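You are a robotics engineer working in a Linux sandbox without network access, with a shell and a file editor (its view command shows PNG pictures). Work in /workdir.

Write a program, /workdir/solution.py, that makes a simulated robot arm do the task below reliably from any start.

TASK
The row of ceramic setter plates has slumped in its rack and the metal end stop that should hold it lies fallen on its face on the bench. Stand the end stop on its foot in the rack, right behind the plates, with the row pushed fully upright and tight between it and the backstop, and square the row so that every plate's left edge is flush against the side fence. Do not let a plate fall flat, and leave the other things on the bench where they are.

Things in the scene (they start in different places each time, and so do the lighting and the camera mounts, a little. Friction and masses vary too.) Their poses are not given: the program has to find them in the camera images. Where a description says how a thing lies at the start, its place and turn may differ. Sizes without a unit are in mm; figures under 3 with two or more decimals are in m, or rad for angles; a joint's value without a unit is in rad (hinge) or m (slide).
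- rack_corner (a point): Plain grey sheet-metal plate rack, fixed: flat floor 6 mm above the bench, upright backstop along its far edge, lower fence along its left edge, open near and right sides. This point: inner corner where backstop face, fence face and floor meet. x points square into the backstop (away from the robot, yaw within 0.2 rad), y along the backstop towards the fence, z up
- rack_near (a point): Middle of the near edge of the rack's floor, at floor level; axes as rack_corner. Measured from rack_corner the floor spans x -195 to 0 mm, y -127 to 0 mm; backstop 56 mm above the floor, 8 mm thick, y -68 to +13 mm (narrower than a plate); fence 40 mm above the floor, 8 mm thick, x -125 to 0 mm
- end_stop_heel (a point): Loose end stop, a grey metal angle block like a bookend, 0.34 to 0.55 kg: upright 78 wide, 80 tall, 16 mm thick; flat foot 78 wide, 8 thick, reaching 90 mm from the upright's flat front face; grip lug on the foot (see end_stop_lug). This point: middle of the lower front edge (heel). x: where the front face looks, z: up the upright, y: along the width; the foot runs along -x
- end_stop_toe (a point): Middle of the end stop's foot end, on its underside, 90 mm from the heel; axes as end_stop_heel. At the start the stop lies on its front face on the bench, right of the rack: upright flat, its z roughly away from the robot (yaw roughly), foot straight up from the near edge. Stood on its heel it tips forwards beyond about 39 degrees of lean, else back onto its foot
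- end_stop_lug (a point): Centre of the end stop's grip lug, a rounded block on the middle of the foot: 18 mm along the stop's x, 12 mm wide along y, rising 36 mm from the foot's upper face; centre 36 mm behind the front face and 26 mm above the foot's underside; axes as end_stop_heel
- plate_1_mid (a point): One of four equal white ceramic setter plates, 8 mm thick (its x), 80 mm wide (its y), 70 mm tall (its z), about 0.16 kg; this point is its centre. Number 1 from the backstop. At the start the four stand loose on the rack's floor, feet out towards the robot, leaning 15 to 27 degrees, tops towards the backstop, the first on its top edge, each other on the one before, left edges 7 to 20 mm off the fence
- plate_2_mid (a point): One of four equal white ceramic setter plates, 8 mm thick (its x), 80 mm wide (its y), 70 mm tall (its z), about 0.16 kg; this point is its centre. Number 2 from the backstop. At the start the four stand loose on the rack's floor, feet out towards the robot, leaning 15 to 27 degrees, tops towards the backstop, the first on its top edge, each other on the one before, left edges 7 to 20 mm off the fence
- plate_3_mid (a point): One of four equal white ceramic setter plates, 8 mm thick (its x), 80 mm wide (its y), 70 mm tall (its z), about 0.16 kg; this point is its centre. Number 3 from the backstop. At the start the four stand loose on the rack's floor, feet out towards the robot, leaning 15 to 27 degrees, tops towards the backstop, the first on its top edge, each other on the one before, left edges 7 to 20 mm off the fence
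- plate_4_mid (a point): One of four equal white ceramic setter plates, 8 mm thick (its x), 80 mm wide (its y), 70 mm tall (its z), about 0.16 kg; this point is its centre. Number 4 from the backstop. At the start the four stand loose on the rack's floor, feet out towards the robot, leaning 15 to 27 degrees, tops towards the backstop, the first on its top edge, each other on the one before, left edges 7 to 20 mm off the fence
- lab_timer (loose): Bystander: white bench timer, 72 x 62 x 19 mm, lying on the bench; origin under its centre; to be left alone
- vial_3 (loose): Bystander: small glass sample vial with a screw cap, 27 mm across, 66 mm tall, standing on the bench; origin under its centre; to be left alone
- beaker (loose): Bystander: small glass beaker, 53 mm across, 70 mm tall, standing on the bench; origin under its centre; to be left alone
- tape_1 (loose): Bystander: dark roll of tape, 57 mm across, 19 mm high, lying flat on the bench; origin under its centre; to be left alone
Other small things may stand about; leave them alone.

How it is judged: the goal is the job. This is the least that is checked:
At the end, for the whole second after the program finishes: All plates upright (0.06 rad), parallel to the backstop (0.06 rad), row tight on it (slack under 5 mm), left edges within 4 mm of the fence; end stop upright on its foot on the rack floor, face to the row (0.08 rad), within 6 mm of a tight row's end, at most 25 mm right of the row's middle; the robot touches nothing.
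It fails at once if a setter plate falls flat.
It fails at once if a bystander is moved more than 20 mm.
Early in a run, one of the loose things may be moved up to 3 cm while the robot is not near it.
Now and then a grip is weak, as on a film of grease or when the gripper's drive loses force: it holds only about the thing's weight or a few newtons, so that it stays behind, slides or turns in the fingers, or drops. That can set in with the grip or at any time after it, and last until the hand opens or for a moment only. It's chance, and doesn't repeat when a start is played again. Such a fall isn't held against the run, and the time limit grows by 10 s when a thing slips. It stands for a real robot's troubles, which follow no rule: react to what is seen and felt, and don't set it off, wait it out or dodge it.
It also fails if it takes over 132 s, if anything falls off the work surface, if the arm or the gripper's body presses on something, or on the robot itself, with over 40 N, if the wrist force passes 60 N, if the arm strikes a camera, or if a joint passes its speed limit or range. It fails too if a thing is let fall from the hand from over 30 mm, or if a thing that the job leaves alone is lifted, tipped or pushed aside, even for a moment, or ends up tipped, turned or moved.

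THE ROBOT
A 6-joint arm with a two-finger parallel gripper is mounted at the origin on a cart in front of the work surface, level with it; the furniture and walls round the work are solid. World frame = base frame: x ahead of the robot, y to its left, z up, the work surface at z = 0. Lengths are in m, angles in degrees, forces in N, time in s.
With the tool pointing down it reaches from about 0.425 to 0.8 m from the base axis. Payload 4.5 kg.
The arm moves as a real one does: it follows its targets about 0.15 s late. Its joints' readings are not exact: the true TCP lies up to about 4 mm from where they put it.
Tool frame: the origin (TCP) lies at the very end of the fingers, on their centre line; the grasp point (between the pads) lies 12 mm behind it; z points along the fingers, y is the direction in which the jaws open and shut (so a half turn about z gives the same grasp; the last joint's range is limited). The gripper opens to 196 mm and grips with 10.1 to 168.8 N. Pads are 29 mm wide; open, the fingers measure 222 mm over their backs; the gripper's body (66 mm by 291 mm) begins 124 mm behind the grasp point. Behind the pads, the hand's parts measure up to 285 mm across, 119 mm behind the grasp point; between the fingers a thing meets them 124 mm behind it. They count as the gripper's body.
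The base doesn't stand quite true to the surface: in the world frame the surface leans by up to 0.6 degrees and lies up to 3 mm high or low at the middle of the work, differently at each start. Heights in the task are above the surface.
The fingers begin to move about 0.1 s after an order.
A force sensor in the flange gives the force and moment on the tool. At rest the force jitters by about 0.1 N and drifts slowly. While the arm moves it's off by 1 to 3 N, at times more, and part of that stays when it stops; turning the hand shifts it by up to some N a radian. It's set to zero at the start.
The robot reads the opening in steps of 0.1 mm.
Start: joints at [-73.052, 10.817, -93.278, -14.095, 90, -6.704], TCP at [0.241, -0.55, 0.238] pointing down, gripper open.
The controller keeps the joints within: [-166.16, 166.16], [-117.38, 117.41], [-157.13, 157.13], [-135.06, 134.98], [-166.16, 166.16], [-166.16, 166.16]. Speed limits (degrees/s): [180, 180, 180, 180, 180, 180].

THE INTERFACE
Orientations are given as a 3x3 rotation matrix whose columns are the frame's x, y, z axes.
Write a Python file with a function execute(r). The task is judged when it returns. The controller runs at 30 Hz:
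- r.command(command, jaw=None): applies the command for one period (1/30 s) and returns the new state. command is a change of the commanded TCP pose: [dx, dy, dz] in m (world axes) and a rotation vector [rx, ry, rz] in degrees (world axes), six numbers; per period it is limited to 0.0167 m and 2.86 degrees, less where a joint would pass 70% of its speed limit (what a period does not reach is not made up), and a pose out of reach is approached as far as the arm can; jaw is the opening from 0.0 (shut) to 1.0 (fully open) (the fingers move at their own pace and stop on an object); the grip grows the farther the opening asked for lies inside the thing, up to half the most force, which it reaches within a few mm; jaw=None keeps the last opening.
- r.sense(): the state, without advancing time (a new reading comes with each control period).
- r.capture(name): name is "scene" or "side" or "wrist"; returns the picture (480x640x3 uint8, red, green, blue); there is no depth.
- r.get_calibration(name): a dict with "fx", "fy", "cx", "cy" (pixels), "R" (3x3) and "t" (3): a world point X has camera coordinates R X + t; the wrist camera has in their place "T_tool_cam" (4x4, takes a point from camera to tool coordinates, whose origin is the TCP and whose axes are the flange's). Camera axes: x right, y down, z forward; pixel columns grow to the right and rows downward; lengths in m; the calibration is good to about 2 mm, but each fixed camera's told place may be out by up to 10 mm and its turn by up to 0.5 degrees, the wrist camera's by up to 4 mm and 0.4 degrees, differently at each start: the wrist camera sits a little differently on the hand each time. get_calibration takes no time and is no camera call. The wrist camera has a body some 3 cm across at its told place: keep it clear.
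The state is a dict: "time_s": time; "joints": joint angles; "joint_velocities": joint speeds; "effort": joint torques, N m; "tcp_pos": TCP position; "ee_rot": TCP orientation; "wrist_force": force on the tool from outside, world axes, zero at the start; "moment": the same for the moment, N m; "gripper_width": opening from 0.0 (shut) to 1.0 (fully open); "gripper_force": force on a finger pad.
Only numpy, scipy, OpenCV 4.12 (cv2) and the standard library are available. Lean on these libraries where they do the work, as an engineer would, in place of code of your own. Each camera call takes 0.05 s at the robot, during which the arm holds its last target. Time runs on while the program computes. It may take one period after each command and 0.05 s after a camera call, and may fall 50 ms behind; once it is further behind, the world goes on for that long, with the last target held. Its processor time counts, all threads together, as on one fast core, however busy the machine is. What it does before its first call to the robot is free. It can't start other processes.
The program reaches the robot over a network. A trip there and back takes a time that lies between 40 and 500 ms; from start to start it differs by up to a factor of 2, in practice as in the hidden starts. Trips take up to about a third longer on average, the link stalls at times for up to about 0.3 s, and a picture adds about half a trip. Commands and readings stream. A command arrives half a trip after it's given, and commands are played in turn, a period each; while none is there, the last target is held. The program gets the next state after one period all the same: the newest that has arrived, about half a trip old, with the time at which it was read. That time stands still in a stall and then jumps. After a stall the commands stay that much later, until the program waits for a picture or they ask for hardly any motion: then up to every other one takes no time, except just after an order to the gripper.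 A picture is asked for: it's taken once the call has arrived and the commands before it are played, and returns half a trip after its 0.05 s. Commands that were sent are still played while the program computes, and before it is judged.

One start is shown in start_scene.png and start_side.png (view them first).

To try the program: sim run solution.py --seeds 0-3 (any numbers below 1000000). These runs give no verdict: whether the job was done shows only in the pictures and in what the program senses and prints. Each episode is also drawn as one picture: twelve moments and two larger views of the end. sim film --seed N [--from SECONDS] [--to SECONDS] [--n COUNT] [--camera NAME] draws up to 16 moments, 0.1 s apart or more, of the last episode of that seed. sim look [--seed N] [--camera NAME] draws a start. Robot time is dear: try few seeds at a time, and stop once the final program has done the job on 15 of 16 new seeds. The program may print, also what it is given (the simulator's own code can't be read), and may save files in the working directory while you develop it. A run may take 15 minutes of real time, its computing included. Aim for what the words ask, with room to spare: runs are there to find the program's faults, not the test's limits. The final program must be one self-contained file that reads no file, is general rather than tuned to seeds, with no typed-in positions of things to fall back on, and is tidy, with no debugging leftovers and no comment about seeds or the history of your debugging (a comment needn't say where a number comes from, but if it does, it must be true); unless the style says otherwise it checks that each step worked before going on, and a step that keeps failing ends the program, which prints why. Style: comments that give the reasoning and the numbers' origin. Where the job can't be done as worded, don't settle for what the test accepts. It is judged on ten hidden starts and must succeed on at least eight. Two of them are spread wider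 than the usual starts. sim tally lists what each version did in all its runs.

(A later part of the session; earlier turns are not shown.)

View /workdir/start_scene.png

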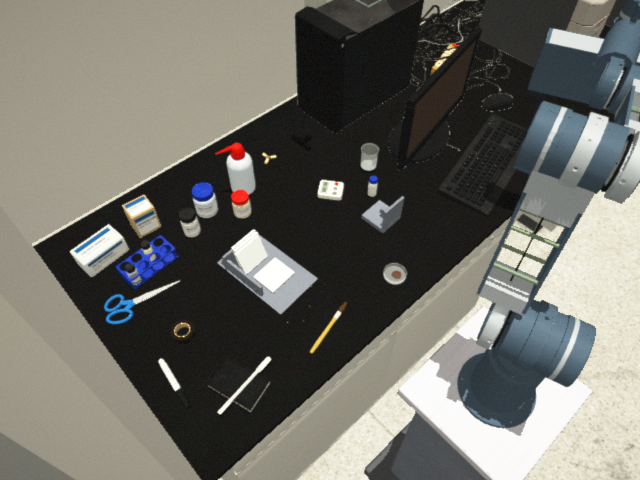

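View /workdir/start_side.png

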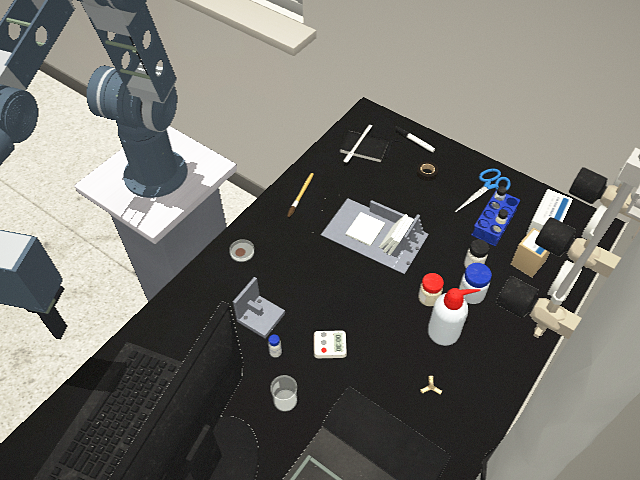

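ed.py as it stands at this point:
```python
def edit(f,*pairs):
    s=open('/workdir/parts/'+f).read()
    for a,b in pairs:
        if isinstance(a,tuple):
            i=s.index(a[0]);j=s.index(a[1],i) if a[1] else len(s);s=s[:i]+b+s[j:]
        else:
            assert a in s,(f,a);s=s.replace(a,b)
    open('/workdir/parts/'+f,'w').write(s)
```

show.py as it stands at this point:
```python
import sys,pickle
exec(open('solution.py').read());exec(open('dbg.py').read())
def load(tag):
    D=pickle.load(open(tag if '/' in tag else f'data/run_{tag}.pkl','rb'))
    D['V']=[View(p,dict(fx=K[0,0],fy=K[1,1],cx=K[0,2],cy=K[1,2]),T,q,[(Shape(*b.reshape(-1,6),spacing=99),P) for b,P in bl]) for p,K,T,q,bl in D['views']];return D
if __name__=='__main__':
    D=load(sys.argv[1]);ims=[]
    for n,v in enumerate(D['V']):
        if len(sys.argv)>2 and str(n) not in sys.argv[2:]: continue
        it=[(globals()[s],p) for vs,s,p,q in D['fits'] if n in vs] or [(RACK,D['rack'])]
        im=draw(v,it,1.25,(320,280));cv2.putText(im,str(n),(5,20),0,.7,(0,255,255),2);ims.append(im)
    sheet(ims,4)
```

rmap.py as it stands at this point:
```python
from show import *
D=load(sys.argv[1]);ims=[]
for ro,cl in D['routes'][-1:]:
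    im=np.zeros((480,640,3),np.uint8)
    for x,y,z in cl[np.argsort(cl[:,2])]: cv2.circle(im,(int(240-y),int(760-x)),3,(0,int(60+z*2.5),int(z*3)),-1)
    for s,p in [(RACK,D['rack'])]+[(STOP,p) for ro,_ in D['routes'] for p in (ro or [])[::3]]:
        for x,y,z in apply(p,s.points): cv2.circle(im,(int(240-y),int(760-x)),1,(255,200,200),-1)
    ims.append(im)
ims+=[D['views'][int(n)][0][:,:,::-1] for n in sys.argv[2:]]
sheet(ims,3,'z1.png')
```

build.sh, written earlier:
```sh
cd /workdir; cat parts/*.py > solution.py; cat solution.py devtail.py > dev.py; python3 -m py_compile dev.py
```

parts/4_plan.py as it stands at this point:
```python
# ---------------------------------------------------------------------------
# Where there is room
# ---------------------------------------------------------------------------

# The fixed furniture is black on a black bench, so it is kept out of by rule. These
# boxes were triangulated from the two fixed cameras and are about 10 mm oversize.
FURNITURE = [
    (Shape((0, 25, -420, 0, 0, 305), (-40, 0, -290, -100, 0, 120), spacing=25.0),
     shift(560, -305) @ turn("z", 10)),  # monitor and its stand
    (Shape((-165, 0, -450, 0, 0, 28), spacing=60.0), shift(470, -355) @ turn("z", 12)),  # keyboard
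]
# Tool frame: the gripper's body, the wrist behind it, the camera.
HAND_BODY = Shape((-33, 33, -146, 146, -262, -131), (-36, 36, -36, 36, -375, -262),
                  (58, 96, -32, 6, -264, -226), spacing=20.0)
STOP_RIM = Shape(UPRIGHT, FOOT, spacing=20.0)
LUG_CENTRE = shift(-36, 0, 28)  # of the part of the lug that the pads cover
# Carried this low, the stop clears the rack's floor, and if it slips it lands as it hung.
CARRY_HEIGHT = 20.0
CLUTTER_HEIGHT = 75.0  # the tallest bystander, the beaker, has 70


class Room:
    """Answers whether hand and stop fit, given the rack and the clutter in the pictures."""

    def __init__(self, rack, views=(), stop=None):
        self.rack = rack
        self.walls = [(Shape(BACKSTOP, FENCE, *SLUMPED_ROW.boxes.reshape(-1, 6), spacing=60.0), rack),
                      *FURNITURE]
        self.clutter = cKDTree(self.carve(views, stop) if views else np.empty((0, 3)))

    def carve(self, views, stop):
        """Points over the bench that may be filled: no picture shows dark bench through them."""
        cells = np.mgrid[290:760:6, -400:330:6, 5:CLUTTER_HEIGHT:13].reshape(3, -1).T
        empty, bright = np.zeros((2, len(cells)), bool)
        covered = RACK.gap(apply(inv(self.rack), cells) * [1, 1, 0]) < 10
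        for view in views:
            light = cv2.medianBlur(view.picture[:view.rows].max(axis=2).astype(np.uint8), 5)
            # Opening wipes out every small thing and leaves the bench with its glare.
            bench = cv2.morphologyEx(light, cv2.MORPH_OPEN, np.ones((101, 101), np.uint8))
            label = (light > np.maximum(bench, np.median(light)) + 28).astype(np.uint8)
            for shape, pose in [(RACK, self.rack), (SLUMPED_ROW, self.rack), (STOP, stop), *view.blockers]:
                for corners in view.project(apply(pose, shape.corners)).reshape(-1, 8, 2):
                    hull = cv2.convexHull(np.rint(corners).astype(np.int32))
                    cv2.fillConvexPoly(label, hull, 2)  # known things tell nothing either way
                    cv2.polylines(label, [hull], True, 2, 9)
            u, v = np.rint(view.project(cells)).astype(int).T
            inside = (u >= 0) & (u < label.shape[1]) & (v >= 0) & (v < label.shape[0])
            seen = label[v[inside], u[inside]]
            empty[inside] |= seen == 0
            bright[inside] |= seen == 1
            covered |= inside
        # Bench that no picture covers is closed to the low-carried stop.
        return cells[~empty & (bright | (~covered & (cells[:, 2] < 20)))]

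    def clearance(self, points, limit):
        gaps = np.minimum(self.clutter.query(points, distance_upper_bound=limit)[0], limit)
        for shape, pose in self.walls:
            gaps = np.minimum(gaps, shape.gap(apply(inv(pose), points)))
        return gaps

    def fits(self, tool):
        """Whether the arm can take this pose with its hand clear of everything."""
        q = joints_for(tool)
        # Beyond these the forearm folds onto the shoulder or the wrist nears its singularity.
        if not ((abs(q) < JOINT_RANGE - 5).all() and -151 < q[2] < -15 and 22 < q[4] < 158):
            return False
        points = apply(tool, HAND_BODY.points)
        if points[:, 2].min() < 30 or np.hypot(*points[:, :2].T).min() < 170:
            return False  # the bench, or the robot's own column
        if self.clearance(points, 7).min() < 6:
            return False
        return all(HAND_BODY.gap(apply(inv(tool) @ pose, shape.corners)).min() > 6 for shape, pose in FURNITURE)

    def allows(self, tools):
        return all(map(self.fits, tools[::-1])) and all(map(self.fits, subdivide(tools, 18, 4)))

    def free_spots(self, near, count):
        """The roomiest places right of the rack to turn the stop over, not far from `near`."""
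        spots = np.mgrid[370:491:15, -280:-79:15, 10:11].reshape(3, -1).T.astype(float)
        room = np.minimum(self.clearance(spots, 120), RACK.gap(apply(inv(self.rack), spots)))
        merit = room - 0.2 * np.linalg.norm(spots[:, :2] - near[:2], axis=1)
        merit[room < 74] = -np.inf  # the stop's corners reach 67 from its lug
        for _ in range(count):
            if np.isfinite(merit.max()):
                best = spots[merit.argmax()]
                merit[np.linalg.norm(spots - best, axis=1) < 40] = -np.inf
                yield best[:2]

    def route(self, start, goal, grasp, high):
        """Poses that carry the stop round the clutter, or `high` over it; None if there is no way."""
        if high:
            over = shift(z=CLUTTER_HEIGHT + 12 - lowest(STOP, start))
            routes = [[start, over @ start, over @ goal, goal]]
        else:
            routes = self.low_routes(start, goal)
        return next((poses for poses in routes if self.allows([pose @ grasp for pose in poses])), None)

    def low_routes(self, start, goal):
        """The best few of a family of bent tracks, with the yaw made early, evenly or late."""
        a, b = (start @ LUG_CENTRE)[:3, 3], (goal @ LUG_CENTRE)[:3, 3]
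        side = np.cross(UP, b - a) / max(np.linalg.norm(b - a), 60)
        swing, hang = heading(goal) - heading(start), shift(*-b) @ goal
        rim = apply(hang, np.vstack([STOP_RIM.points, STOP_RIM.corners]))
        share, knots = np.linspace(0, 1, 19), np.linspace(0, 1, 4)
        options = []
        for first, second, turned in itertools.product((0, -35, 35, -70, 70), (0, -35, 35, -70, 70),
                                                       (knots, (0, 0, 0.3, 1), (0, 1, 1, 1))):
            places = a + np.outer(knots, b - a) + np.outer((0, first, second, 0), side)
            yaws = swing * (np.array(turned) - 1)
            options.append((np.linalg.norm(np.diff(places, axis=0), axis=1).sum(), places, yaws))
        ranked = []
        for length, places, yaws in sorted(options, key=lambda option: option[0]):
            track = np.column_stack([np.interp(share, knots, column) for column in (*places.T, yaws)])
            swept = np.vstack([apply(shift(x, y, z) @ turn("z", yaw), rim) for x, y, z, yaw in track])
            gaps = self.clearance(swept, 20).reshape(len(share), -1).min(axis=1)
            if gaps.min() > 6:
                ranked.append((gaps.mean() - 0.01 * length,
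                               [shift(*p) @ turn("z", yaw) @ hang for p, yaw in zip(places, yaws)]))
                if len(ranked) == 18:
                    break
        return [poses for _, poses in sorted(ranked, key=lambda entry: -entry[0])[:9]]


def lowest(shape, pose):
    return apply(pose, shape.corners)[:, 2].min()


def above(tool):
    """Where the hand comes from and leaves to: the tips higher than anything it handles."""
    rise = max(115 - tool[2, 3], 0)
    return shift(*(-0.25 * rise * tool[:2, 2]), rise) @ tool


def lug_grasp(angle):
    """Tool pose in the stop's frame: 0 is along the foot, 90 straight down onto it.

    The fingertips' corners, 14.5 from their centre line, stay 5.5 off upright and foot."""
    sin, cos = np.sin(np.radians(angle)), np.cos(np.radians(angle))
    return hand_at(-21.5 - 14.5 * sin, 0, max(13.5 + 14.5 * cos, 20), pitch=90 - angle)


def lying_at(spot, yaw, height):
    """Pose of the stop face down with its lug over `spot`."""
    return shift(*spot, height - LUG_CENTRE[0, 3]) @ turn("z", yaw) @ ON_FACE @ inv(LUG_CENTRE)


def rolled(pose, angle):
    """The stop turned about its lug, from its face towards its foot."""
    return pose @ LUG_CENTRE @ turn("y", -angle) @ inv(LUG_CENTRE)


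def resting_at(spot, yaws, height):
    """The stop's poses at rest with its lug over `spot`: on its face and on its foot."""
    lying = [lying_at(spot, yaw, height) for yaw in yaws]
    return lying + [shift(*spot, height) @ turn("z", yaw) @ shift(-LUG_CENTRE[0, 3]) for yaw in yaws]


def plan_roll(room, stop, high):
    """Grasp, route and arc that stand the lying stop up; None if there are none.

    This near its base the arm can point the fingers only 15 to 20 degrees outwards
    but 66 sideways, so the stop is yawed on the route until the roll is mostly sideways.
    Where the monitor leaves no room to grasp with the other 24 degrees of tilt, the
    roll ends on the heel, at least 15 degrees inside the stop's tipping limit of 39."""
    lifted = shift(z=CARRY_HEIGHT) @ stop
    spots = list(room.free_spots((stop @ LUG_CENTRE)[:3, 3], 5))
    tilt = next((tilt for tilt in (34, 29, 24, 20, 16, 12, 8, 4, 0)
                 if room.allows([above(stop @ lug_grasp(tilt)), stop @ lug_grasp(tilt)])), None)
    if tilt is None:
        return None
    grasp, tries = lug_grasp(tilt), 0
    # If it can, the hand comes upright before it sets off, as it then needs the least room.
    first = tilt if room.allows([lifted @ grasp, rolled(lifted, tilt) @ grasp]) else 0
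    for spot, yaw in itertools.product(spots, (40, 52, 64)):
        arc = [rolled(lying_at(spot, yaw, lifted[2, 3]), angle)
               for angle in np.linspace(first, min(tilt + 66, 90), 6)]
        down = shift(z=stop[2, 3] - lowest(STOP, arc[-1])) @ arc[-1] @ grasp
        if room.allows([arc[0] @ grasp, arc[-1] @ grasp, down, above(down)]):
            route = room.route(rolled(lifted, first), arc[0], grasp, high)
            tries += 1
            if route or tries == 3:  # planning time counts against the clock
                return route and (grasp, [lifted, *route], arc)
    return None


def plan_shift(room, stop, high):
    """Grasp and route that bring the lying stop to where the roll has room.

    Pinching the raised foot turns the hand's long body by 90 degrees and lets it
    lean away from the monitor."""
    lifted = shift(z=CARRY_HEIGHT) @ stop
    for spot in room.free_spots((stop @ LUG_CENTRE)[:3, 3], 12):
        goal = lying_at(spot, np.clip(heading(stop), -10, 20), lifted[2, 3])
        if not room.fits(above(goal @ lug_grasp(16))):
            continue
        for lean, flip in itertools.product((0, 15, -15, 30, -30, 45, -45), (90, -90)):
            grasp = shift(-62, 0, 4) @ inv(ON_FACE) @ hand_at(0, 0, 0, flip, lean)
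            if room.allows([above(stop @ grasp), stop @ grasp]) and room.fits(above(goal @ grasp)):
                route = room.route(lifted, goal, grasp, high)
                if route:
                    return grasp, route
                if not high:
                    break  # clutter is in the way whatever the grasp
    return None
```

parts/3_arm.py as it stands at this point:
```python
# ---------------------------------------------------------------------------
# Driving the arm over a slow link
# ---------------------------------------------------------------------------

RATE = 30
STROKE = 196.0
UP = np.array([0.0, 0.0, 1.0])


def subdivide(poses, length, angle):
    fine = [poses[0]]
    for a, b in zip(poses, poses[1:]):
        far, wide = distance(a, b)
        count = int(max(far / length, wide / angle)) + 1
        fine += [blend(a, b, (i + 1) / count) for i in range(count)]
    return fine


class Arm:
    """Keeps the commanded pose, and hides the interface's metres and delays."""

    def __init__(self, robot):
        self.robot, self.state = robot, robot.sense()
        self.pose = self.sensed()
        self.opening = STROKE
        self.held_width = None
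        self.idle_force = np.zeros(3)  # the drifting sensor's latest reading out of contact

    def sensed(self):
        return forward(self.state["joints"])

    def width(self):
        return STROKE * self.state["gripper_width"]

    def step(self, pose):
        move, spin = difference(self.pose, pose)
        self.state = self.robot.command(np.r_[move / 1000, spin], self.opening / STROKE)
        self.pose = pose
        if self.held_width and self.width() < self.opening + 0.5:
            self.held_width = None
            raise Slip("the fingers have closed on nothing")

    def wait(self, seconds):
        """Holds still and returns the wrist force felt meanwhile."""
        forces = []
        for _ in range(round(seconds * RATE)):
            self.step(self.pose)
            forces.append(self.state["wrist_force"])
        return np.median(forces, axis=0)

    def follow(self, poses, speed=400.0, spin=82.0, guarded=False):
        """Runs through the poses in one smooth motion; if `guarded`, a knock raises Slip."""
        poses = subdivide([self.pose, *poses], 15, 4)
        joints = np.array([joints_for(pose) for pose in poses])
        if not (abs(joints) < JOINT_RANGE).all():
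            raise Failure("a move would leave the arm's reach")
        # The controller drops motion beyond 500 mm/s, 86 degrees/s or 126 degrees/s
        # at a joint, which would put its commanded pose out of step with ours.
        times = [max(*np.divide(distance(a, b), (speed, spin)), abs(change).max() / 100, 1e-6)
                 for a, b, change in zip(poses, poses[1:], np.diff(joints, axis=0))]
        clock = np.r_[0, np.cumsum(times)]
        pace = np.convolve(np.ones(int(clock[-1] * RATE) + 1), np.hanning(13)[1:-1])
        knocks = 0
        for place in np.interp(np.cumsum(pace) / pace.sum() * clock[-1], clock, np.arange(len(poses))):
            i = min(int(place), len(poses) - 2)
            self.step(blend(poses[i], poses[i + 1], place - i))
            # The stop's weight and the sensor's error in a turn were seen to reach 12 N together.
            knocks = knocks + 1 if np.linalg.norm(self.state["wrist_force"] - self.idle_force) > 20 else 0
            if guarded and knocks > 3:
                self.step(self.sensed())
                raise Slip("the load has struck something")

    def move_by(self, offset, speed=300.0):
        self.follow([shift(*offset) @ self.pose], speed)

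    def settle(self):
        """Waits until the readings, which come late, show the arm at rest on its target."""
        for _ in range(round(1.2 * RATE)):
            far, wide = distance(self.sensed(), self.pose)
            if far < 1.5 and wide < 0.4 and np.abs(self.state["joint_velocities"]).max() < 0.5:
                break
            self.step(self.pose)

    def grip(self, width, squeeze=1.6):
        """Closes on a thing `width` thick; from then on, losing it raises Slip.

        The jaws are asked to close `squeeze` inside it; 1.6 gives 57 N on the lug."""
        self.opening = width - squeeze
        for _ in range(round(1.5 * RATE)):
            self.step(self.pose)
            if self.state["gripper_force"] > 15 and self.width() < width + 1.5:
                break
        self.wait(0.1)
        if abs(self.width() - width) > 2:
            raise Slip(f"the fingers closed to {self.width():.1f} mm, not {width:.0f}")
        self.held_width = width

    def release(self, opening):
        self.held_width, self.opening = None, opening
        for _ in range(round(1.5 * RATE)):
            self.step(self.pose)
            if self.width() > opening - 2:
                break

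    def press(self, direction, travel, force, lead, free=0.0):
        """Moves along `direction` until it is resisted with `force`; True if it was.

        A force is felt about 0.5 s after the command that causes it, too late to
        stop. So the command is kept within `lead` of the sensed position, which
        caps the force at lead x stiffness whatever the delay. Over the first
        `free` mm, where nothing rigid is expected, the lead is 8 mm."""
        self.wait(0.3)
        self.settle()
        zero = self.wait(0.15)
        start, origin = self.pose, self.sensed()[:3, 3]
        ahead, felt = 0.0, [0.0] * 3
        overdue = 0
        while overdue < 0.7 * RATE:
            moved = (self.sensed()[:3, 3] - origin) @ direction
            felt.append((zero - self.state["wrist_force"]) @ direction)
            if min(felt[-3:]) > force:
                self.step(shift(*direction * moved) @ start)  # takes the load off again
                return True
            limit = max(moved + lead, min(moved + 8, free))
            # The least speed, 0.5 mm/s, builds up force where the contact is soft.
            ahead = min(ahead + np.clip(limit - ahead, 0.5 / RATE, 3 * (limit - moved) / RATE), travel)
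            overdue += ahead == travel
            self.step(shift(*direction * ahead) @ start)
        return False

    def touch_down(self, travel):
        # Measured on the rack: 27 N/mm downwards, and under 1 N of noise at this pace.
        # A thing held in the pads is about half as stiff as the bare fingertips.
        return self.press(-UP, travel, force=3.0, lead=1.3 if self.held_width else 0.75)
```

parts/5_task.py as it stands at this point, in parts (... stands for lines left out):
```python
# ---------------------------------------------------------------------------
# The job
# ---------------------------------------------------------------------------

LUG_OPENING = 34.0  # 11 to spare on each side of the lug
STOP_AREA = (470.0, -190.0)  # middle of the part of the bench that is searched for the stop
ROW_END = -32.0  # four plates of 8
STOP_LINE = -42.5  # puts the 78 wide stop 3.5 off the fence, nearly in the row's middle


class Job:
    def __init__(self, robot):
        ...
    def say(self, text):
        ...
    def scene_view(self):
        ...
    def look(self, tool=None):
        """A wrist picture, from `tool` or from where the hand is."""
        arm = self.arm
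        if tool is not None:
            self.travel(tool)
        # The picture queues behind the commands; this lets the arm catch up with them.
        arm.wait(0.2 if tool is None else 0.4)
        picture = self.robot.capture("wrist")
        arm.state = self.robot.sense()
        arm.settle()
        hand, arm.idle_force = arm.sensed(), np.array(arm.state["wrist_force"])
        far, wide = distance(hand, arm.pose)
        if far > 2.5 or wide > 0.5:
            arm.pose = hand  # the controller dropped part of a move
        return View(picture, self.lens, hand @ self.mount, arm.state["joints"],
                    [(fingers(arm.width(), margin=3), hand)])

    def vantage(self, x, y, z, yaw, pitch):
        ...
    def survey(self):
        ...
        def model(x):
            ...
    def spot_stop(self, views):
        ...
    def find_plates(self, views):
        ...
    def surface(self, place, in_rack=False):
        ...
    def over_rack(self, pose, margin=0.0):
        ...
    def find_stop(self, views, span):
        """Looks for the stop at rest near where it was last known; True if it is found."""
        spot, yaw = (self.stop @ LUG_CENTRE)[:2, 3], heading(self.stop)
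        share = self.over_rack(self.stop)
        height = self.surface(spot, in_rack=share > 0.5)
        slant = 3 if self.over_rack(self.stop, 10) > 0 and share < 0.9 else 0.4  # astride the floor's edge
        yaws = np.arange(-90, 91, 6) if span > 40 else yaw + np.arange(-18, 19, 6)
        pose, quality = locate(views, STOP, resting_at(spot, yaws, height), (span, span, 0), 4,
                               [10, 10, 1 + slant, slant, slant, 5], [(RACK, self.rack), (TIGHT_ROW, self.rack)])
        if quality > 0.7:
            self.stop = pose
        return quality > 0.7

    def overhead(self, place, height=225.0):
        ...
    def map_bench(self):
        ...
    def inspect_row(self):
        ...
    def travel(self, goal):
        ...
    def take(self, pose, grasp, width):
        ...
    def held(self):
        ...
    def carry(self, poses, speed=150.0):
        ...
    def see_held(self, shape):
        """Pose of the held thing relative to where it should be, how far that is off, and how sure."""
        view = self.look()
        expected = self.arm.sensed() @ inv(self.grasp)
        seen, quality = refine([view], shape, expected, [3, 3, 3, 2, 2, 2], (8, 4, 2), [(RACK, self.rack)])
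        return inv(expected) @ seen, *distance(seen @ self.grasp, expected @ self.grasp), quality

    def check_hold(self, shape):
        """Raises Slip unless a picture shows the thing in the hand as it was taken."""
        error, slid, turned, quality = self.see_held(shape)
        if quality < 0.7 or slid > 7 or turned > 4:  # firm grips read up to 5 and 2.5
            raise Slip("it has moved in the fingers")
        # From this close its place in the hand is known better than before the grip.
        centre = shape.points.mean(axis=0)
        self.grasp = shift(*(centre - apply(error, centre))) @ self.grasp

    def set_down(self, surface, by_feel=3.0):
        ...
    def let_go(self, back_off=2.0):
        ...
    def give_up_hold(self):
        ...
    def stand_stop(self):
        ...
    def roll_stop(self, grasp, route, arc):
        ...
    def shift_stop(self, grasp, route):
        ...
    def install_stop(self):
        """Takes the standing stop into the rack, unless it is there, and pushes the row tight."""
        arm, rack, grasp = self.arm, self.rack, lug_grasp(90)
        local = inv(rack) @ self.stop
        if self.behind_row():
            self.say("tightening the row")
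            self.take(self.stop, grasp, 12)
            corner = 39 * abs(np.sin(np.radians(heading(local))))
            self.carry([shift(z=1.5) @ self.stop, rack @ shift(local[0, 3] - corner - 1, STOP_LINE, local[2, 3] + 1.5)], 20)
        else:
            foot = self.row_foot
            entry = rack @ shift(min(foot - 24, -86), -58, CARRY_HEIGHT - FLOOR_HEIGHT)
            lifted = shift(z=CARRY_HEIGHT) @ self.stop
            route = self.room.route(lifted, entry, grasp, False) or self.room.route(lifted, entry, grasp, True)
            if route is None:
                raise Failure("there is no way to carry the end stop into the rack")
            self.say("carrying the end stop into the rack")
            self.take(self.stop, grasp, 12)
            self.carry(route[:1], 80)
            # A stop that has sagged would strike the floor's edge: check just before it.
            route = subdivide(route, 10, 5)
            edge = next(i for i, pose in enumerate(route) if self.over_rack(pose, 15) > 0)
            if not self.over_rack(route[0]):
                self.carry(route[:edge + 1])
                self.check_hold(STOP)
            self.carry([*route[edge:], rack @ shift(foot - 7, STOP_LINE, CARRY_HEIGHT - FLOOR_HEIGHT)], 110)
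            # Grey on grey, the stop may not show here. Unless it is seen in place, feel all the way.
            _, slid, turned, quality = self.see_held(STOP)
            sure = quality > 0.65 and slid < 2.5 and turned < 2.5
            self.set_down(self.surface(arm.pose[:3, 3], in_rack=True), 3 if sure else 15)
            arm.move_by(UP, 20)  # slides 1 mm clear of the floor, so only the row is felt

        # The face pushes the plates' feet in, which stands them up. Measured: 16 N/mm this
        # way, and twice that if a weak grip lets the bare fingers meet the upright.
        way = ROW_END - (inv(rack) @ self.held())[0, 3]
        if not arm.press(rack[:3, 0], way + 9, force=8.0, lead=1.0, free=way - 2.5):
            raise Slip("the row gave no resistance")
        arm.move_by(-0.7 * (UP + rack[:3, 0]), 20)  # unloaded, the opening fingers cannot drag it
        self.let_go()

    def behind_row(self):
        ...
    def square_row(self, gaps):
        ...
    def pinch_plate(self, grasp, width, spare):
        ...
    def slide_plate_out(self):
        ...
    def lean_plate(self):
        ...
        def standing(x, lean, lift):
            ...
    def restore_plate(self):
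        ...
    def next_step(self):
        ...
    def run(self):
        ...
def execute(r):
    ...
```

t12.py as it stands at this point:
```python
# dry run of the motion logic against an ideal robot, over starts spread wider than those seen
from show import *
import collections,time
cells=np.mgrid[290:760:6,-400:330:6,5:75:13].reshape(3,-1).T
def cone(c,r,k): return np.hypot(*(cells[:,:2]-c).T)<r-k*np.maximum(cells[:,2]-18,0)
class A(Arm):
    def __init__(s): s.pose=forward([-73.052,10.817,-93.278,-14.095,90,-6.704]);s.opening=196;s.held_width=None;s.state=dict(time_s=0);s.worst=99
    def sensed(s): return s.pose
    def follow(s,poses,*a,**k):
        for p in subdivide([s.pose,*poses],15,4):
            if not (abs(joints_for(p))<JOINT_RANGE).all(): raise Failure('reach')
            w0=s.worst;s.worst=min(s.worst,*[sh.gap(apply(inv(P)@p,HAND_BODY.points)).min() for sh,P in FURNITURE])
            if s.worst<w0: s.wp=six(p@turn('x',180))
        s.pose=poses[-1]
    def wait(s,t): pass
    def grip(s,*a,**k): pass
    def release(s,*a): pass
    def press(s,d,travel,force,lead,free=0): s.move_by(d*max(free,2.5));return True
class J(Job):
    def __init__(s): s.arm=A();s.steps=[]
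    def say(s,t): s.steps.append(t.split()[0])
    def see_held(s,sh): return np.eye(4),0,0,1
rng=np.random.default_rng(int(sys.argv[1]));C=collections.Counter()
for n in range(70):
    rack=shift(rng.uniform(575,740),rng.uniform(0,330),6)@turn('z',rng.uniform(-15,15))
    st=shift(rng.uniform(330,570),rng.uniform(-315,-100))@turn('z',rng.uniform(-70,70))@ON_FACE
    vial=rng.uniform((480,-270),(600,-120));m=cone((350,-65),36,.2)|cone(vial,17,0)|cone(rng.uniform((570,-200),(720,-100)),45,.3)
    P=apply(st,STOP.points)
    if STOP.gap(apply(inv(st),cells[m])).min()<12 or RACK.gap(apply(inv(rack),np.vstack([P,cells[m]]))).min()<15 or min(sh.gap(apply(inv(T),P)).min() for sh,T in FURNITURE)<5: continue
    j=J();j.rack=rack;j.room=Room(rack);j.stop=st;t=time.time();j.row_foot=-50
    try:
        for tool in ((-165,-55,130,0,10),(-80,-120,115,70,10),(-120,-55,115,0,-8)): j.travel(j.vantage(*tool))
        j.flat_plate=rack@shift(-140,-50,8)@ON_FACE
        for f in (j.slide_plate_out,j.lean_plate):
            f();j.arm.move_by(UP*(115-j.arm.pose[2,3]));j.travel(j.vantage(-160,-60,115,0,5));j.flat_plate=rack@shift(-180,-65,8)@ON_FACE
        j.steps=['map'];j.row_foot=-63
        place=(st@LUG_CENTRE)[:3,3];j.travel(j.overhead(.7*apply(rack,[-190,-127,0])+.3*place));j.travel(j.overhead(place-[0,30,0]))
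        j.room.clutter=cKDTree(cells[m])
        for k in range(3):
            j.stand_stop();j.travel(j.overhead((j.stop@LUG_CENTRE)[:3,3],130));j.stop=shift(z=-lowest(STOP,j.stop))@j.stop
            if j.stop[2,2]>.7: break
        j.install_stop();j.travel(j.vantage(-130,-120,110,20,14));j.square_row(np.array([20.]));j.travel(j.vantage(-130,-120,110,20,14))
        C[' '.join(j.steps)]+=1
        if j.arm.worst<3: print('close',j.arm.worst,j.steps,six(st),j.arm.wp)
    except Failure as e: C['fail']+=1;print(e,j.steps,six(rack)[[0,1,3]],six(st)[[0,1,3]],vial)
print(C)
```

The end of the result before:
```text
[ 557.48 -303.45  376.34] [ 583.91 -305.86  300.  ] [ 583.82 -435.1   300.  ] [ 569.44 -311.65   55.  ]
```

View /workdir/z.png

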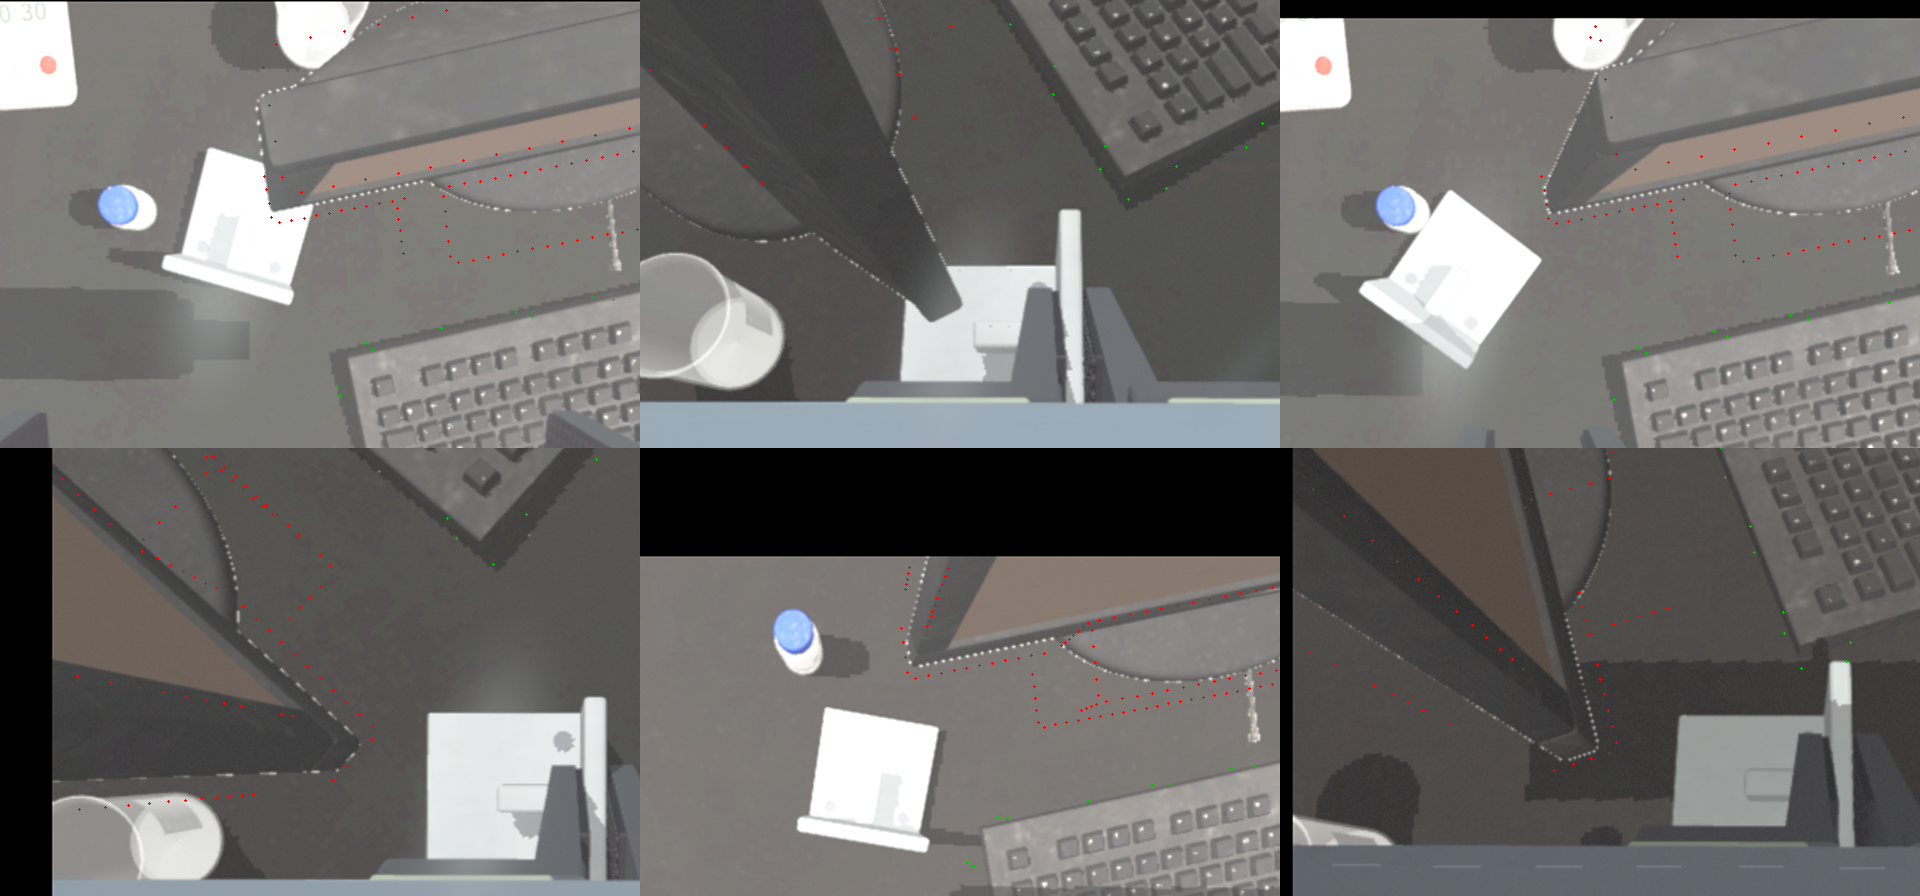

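```bash
cd /workdir; python3 - <<'E'
from ed import edit
edit('4_plan.py',
(('# The fixed furniture is black','# Tool frame: the gripper'),'''# Monitor and keyboard are black on a black bench and stood in the same place in every
# picture, so they are fixed keep-out zones, triangulated and then made about 5 mm oversize.
# The monitor's boxes are its screen, which a lying stop fits under, its back and its stand.
MONITOR = (Shape((0, 30, -425, 0, 50, 306), (30, 65, -390, -35, 50, 306), (-40, 130, -295, -95, 0, 50),
                 spacing=100.0), shift(563, -302) @ turn("z", 10.5))
KEYBOARD = Shape((-165, 0, -450, 0, 0, 28), spacing=100.0), shift(470, -355) @ turn("z", 12)
FURNITURE = [MONITOR, KEYBOARD]
LUG_OPENING = 34.0  # 11 to spare on each side of the lug
FINGERS = fingers(LUG_OPENING)
'''),
('''        if self.clearance(points, 7).min() < 6:
            return False
        return all(HAND_BODY.gap(apply(inv(tool) @ pose, shape.corners)).min() > 6 for shape, pose in FURNITURE)''',
'''        return (self.clearance(points, 7).min() > 6 and monitor_gap(FINGERS, tool) > 2
                and monitor_gap(HAND_BODY, tool) > 6)'''),
('''class Room:''','''def monitor_gap(shape, pose):
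    """Least distance of a shape from the monitor, whose corners may also meet its faces."""
    monitor, relative = MONITOR[0], inv(MONITOR[1]) @ pose
    return min(monitor.gap(apply(relative, shape.points)).min(),
               shape.gap(apply(inv(relative), monitor.corners)).min())


class Room:'''),
(('        if high:\n            over','    def low_routes'),'''        for poses in self.high_routes(start, goal) if high else self.low_routes(start, goal):
            if (all(monitor_gap(STOP, pose) > 0 for pose in subdivide(poses, 10, 6))
                    and self.allows([pose @ grasp for pose in poses])):
                return poses
        return None

    def high_routes(self, start, goal):
        """Up, across and down; if need be, out from under the monitor first."""
        over = shift(z=CLUTTER_HEIGHT + 12 - lowest(STOP, start))
        yield [start, over @ start, over @ goal, goal]
        for far, bearing in itertools.product((20, 40, 60), (180, 150, 120, 90)):
            out = shift(*far * turn("z", bearing)[:3, 0]) @ start
            if self.clearance(apply(out, STOP.points), 7).min() > 6:
                yield [start, out, over @ out, over @ goal, goal]

'''),
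('(STOP, stop), *view.blockers]:','(STOP, stop), MONITOR,\n                                *view.blockers]:'),
('if room.allows([lifted @ grasp, rolled(lifted, tilt) @ grasp]) else 0','if (room.allows([lifted @ grasp, rolled(lifted, tilt) @ grasp])\n                     and monitor_gap(STOP, rolled(lifted, tilt)) > 6) else 0'),
('        if room.allows([arc[0] @ grasp, arc[-1] @ grasp, down, above(down)]):','''        # Once it stands, the hand must also be able to take it from above.
        if (room.allows([arc[0] @ grasp, arc[-1] @ grasp, down, above(down)])
                and room.fits(hand_at(*spot, 20, yaw) @ shift(10))):'''),
('''        room = np.minimum(self.clearance(spots, 120), RACK.gap(apply(inv(self.rack), spots)))''','''        room = np.min([self.clearance(spots, 120), self.clearance(spots + 50 * UP, 120),
                       RACK.gap(apply(inv(self.rack), spots))], axis=0)'''))
edit('3_arm.py',('''                self.step(self.sensed())
''','''                self.follow([self.sensed()])
'''),
(('    def settle','    def grip'),'''    def settle(self):
        """Waits until the readings, which come late, show the arm at rest on its target."""
        for _ in range(round(1.5 * RATE)):
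            far, wide = distance(self.sensed(), self.pose)
            if far < 1.5 and wide < 0.4 and np.abs(self.state["joint_velocities"]).max() < 0.5:
                return
            self.step(self.pose)
        self.pose = self.sensed()  # the controller must have dropped part of a move

'''))
edit('5_task.py',('LUG_OPENING = 34.0  # 11 to spare on each side of the lug\n',''),
(('        far, wide = distance(hand, arm.pose)','        return View(picture'),''),
('[(RACK, self.rack), (TIGHT_ROW, self.rack)])','\n                               [(RACK, self.rack), (TIGHT_ROW, self.rack), MONITOR])'),('slant, 5], \n','slant, 5],\n'),
('(8, 4, 2), [(RACK, self.rack)])','(8, 4, 2),\n                               [(RACK, self.rack), MONITOR])'),
('''        if quality < 0.7 or slid > 7 or turned > 4:  # firm grips read up to 5 and 2.5
            raise Slip("it has moved in the fingers")
        # From this close its place in the hand is known better than before the grip.
        centre = shape.points.mean(axis=0)
        self.grasp = shift(*(centre - apply(error, centre))) @ self.grasp
''','''        # A plate is seen white on white, with fewer edges. Firm grips read up to 5 mm and 2.5 degrees.
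        if quality < (0.5 if shape is PLATE else 0.7) or slid > 7 or turned > 4:
            raise Slip("it has moved in the fingers")
        if shape is STOP:  # from this close its place in the hand is known better than before the grip
            centre = shape.points.mean(axis=0)
            self.grasp = shift(*(centre - apply(error, centre))) @ self.grasp
'''),
(('            # A stop that has sagged','            self.carry([*route[edge:]'),'''            # A stop that has sagged would strike the floor's edge, and one that is slipping
            # should not be lifted high: check just before either.
            route = subdivide(route, 10, 5)
            edge = next(i for i, pose in enumerate(route[1:])
                        if self.over_rack(pose, 8) or pose[2, 3] > max(lifted[2, 3], entry[2, 3]) + 1)
            if not self.over_rack(route[0]):
                self.carry(route[:edge + 1])
                self.check_hold(STOP)
'''))
E
sh build.sh; cat > t13.py <<'E'
from show import *
import time
for tag,(a,b) in (('660_246',(7,8)),('660_246',(10,11)),('683_171',(7,8)),('632_180',(7,8)),('695_139',(7,8)),('708_96',(7,8)),('605_265',(10,11)),('708_127',(7,8)),('660_137',(10,11))):
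    D=load(tag);st=[p for vs,s,p,q in D['fits'] if b in vs][0];J=Job.__new__(Job);J.rack=D['rack'];J.stop=shift(20,20)@st;ok=J.find_stop([D['V'][b]],80)
    t=time.time();room=Room(D['rack'],[D['V'][a],D['V'][b]],st)
    for k in itertools.product((False,True),(plan_roll,plan_shift)):
        p=k[1](room,st,k[0])
        if p: break
    print(tag,ok,np.round(distance(st,J.stop),1),k[0],k[1].__name__,p and [six(q)[:4].round() for q in p[1]],round(time.time()-t,2))
E
OMP_NUM_THREADS=1 python3 t13.py; sed -i 's/range(70)/range(110)/; s/st=shift(rng.uniform(330,570),rng.uniform(-315,-100))/st=shift(rng.uniform(330 if n%2 else 450,570),rng.uniform(-315,-100 if n%2 else -220))/' t12.py; for i in 5 6 7 8; do OMP_NUM_THREADS=1 python3 t12.py $i > o$i.txt 2>&1 & done; wait; cat o[5-8].txt
```

```text
660_246 True [0.1 0.1] True plan_shift None 1.02
660_246 True [0. 0.] True plan_shift [array([ 498., -230.,   21.,  -37.]), array([ 498., -230.,   87.,  -37.]), array([ 462., -110.,   87.,  -10.]), array([ 462., -110.,   21.,  -10.])] 0.66
683_171 True [3.3 0.3] False plan_shift [array([ 460., -283.,   22.,   -9.]), array([ 446., -266.,   22.,   -9.]), array([ 432., -248.,   22.,   -9.]), array([ 417., -231.,   22.,   -9.])] 0.08
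632_180 True [0. 0.] False plan_roll [array([ 523., -208.,   23.,   22.]), array([ 523., -208.,   23.,   22.]), array([ 485., -208.,   23.,   28.]), array([ 446., -208.,   23.,   34.]), array([ 409., -208.,   23.,   40.])] 0.1
695_139 True [0. 0.] False plan_roll [array([ 374., -285.,   25.,   33.]), array([ 381., -281.,   20.,   33.]), array([ 387., -270.,   20.,   35.]), array([ 393., -259.,   20.,   38.]), array([ 400., -248.,   20.,   40.])] 0.1
708_96 True [0. 0.] False plan_shift [array([ 409., -192.,   23.,   11.]), array([ 402., -203.,   23.,   11.]), array([ 395., -214.,   23.,   11.]), array([ 388., -225.,   23.,   11.])] 0.12
605_265 True [0.2 0.1] False plan_roll [array([ 390., -173.,   23.,  -23.]), array([ 410., -182.,   14.,  -23.]), array([ 409., -191.,   14.,   -2.]), array([ 409., -200.,   14.,   19.]), array([ 410., -210.,   14.,   40.])] 0.11
708_127 True [0.2 0. ] False plan_roll [array([ 465., -148.,   25.,  -38.]), array([ 476., -157.,   18.,  -38.]), array([ 475., -151.,   18.,  -12.]), array([ 476., -145.,   18.,   14.]), array([ 479., -139.,   18.,   40.])] 0.12
660_137 True [0.1 0. ] False plan_roll [array([ 403., -165.,   22.,  -12.]), array([ 419., -168.,   14.,  -12.]), array([ 439., -154.,   14.,    9.]), array([ 461., -139.,   14.,   31.]), array([ 483., -124.,   14.,   52.])] 0.15
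the hand has no clear way ['map', 'moving'] [658.66  34.46   7.79] [ 548.75 -269.12  -15.68] [ 593.7  -213.85]
the hand has no room to take the end stop ['map'] [649.03 147.41  -6.73] [ 547.79 -271.98  -56.62] [ 522.02 -197.25]
the hand has no clear way ['map', 'moving'] [653.11 157.48  -8.42] [ 553.37 -256.49  -32.94] [ 572.55 -183.47]
Counter({'map rolling carrying squaring': 34, 'map moving rolling carrying squaring': 14, 'fail': 3})
the hand has no room to take the end stop ['map'] [657.14 185.66  -8.14] [ 567.85 -269.73  -48.82] [ 514.81 -160.33]
the hand has no room to take the end stop ['map'] [707.12  76.8  -13.59] [ 560.5  -277.95  -59.27] [ 584.39 -143.68]
the hand has no room to take the end stop ['map'] [728.03 202.54   1.14] [ 538.06 -277.42  -25.26] [ 521.7  -217.91]
the hand has no clear way ['map', 'moving'] [617.77 201.39  -5.19] [ 560.87 -256.64  -62.88] [ 541.86 -188.15]
the hand has no room to take the end stop ['map'] [692.3  128.87   9.99] [ 531.2 -289.9  -28.2] [ 521.41 -211.56]
the hand has no room to take the end stop ['map'] [672.37 163.7  -13.52] [ 548.13 -295.53   -0.18] [ 537.77 -219.06]
Counter({'map rolling carrying squaring': 33, 'map moving rolling carrying squaring': 20, 'fail': 6})
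the hand has no room to take the end stop ['map'] [628.98 238.28  11.02] [ 544.31 -280.27  -66.26] [ 558.1 -237.8]
the hand has no room to take the end stop ['map'] [637.59  83.42  -1.3 ] [ 528.87 -305.4   -16.72] [ 496.05 -170.63]
the hand has no room to take the end stop ['map'] [575.94 172.17  -3.93] [ 541.21 -308.04  -32.91] [ 577.52 -199.57]
Counter({'map rolling carrying squaring': 26, 'map moving rolling carrying squaring': 18, 'fail': 3})
the hand has no clear way ['map', 'moving'] [645.68 184.22   2.87] [ 563.23 -263.15  -22.12] [ 532.42 -223.69]
the hand has no room to take the end stop ['map'] [690.75 128.34   0.55] [ 523.39 -304.39   44.67] [ 513.2  -215.71]
the hand has no clear way ['map', 'moving'] [618.52  66.04 -10.26] [ 533.21 -296.82   23.77] [ 546.28 -151.11]
Counter({'map rolling carrying squaring': 21, 'map moving rolling carrying squaring': 16, 'fail': 3})
```

```bash
cd /workdir; cat > t14.py <<'E'
from show import *
D=load('660_246');st=[p for vs,s,p,q in D['fits'] if 8 in vs][0];room=Room(D['rack'],D['V'][7:9],st)
print(list(room.free_spots((st@LUG_CENTRE)[:3,3],12)),monitor_gap(STOP,st),monitor_gap(STOP,shift(z=20)@st))
for lean, flip in itertools.product((0, 15, -15, 30, -30, 45, -45,55,-55), (90, -90)):
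    g = shift(-62, 0, 4) @ inv(ON_FACE) @ hand_at(0, 0, 0, flip, lean);T=st@g
    print(lean,flip,room.fits(T),room.fits(above(T)),joints_for(T).round(),[round(monitor_gap(s,t),1) for s in (HAND_BODY,FINGERS) for t in (T,above(T))])
D=load('708_96');st=[p for vs,s,p,q in D['fits'] if 8 in vs][0];room=Room(D['rack'],D['V'][7:9],st)
print(list(room.free_spots((st@LUG_CENTRE)[:3,3],5)))
for a in (34,29,24,20,16,12): print(a,[round(monitor_gap(HAND_BODY,T),1) for T in (st@lug_grasp(a),above(st@lug_grasp(a)))])
for spot in room.free_spots((st@LUG_CENTRE)[:3,3],5):
  for yaw in (40,52,64):
    e=rolled(lying_at(spot,yaw,23),78);T=shift(z=3-lowest(STOP,e))@e@lug_grasp(12);P=apply(T,HAND_BODY.points);c=room.clearance(P,20);print(spot,yaw,room.fits(T),joints_for(T).round(),c.min().round(),P[c.argmin()])
E
python3 t14.py; python3 rmap.py 708_96 7 8
```

View /workdir/z1.png

```text
[array([ 430., -190.]), array([ 460., -160.]), array([ 415., -235.]), array([ 490., -130.]), array([ 415., -280.]), array([490., -85.]), array([ 400., -160.])] 3.77273884652503 0.0
0 90 False False [ -35.   25. -111.  -46.   90. -109.] [np.float64(0.0), np.float64(0.0), np.float64(8.2), np.float64(8.2)]
0 -90 False False [ -35.   25. -111.  -46.   90.   71.] [np.float64(0.0), np.float64(0.0), np.float64(8.2), np.float64(8.2)]
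15 90 False False [ -42.   26. -105.  -34.  103. -117.] [np.float64(0.0), np.float64(0.0), np.float64(8.2), np.float64(8.2)]
15 -90 False False [ -27.   26. -115.  -54.   75.   78.] [np.float64(0.0), np.float64(1.1), np.float64(8.2), np.float64(8.2)]
-15 90 False False [ -27.   26. -115.  -54.   75. -102.] [np.float64(0.0), np.float64(1.1), np.float64(8.2), np.float64(8.2)]
-15 -90 False False [ -42.   26. -105.  -34.  103.   63.] [np.float64(0.0), np.float64(0.0), np.float64(8.2), np.float64(8.2)]
30 90 False False [ -48.   30.  -97.  -19.  115. -126.] [np.float64(0.0), np.float64(0.0), np.float64(8.2), np.float64(8.7)]
30 -90 True True [ -20.   30. -116.  -59.   60.   86.] [np.float64(30.2), np.float64(36.6), np.float64(8.2), np.float64(8.5)]
-30 90 True True [ -20.   30. -116.  -59.   60.  -94.] [np.float64(30.2), np.float64(36.6), np.float64(8.2), np.float64(8.5)]
-30 -90 False False [-48.  30. -97. -19. 115.  54.] [np.float64(0.0), np.float64(0.0), np.float64(8.2), np.float64(8.7)]
45 90 False False [ -53.   37.  -85.   -0.  124. -137.] [np.float64(0.0), np.float64(0.0), np.float64(8.2), np.float64(8.4)]
45 -90 True True [ -14.   35. -116.  -58.   45.   94.] [np.float64(62.2), np.float64(71.3), np.float64(8.2), np.float64(12.0)]
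-45 90 True True [ -14.   35. -116.  -58.   45.  -86.] [np.float64(62.2), np.float64(71.3), np.float64(8.2), np.float64(12.0)]
-45 -90 False False [-53.  37. -85.  -0. 124.  43.] [np.float64(0.0), np.float64(0.0), np.float64(8.2), np.float64(8.4)]
55 90 False False [ -55.   43.  -74.   15.  129. -145.] [np.float64(0.0), np.float64(0.0), np.float64(8.2), np.float64(8.2)]
55 -90 True True [ -10.   39. -114.  -55.   35.  100.] [np.float64(81.2), np.float64(91.8), np.float64(8.3), np.float64(14.6)]
-55 90 True True [ -10.   39. -114.  -55.   35.  -80.] [np.float64(81.2), np.float64(91.8), np.float64(8.3), np.float64(14.6)]
-55 -90 False False [-55.  43. -74.  15. 129.  35.] [np.float64(0.0), np.float64(0.0), np.float64(8.2), np.float64(8.2)]
[array([ 445., -190.]), array([ 415., -220.]), array([ 460., -235.]), array([ 475., -160.]), array([ 490., -205.])]
34 [np.float64(0.0), np.float64(0.0)]
29 [np.float64(0.0), np.float64(0.0)]
24 [np.float64(0.0), np.float64(0.0)]
20 [np.float64(0.0), np.float64(0.0)]
16 [np.float64(0.0), np.float64(5.6)]
12 [np.float64(13.9), np.float64(21.4)]
[ 445. -190.] 40 False [ -67.   29. -139.  -45.  151. -127.] 3.0 [ 289.03 -193.81   58.31]
[ 445. -190.] 52 False [ -64.   28. -122.  -16.  145. -141.] 2.0 [ 469.19 -396.18   69.73]
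[ 445. -190.] 64 False [ -61.   33. -107.    3.  138. -150.] 4.0 [ 286.57 -248.39   58.31]
[ 415. -220.] 40 True [ -72.   26. -134.  -29.  148. -135.] 7.0 [ 284.06 -253.64   58.31]
[ 415. -220.] 52 False [ -69.   29. -118.   -7.  141. -146.] 2.0 [ 447.31 -399.97   58.31]
[ 415. -220.] 64 False [ -65.   34. -103.    8.  135. -154.] 3.0 [ 466.53 -380.79   58.31]
[ 460. -235.] 40 False [ -68.   31. -130.  -37.  151. -128.] 3.0 [ 291.52 -223.9    58.31]
[ 460. -235.] 52 False [ -65.   32. -113.  -10.  144. -142.] 4.0 [ 461.63 -391.01   58.31]
[ 460. -235.] 64 False [ -62.   38.  -96.    9.  138. -151.] 5.0 [ 459.04 -370.19   58.31]
[ 475. -160.] 40 False [ -62.   36. -144.  -65.  153. -117.] 2.0 [ 291.18 -123.66   68.36]
[ 475. -160.] 52 False [ -60.   29. -127.  -26.  148. -134.] 3.0 [ 292.55 -172.19   58.31]
[ 475. -160.] 64 False [ -57.   32. -110.   -4.  142. -146.] 3.0 [ 562.58 -313.48  108.56]
[ 490. -205.] 40 False [ -63.   35. -135.  -54.  153. -119.] 4.0 [ 471.68 -372.85   58.31]
[ 490. -205.] 52 False [ -61.   32. -117.  -19.  147. -136.] 6.0 [ 294.62 -217.93   62.12]
[ 490. -205.] 64 False [ -58.   37. -100.    3.  141. -147.] 0.0 [ 577.58 -358.48  108.56]
```

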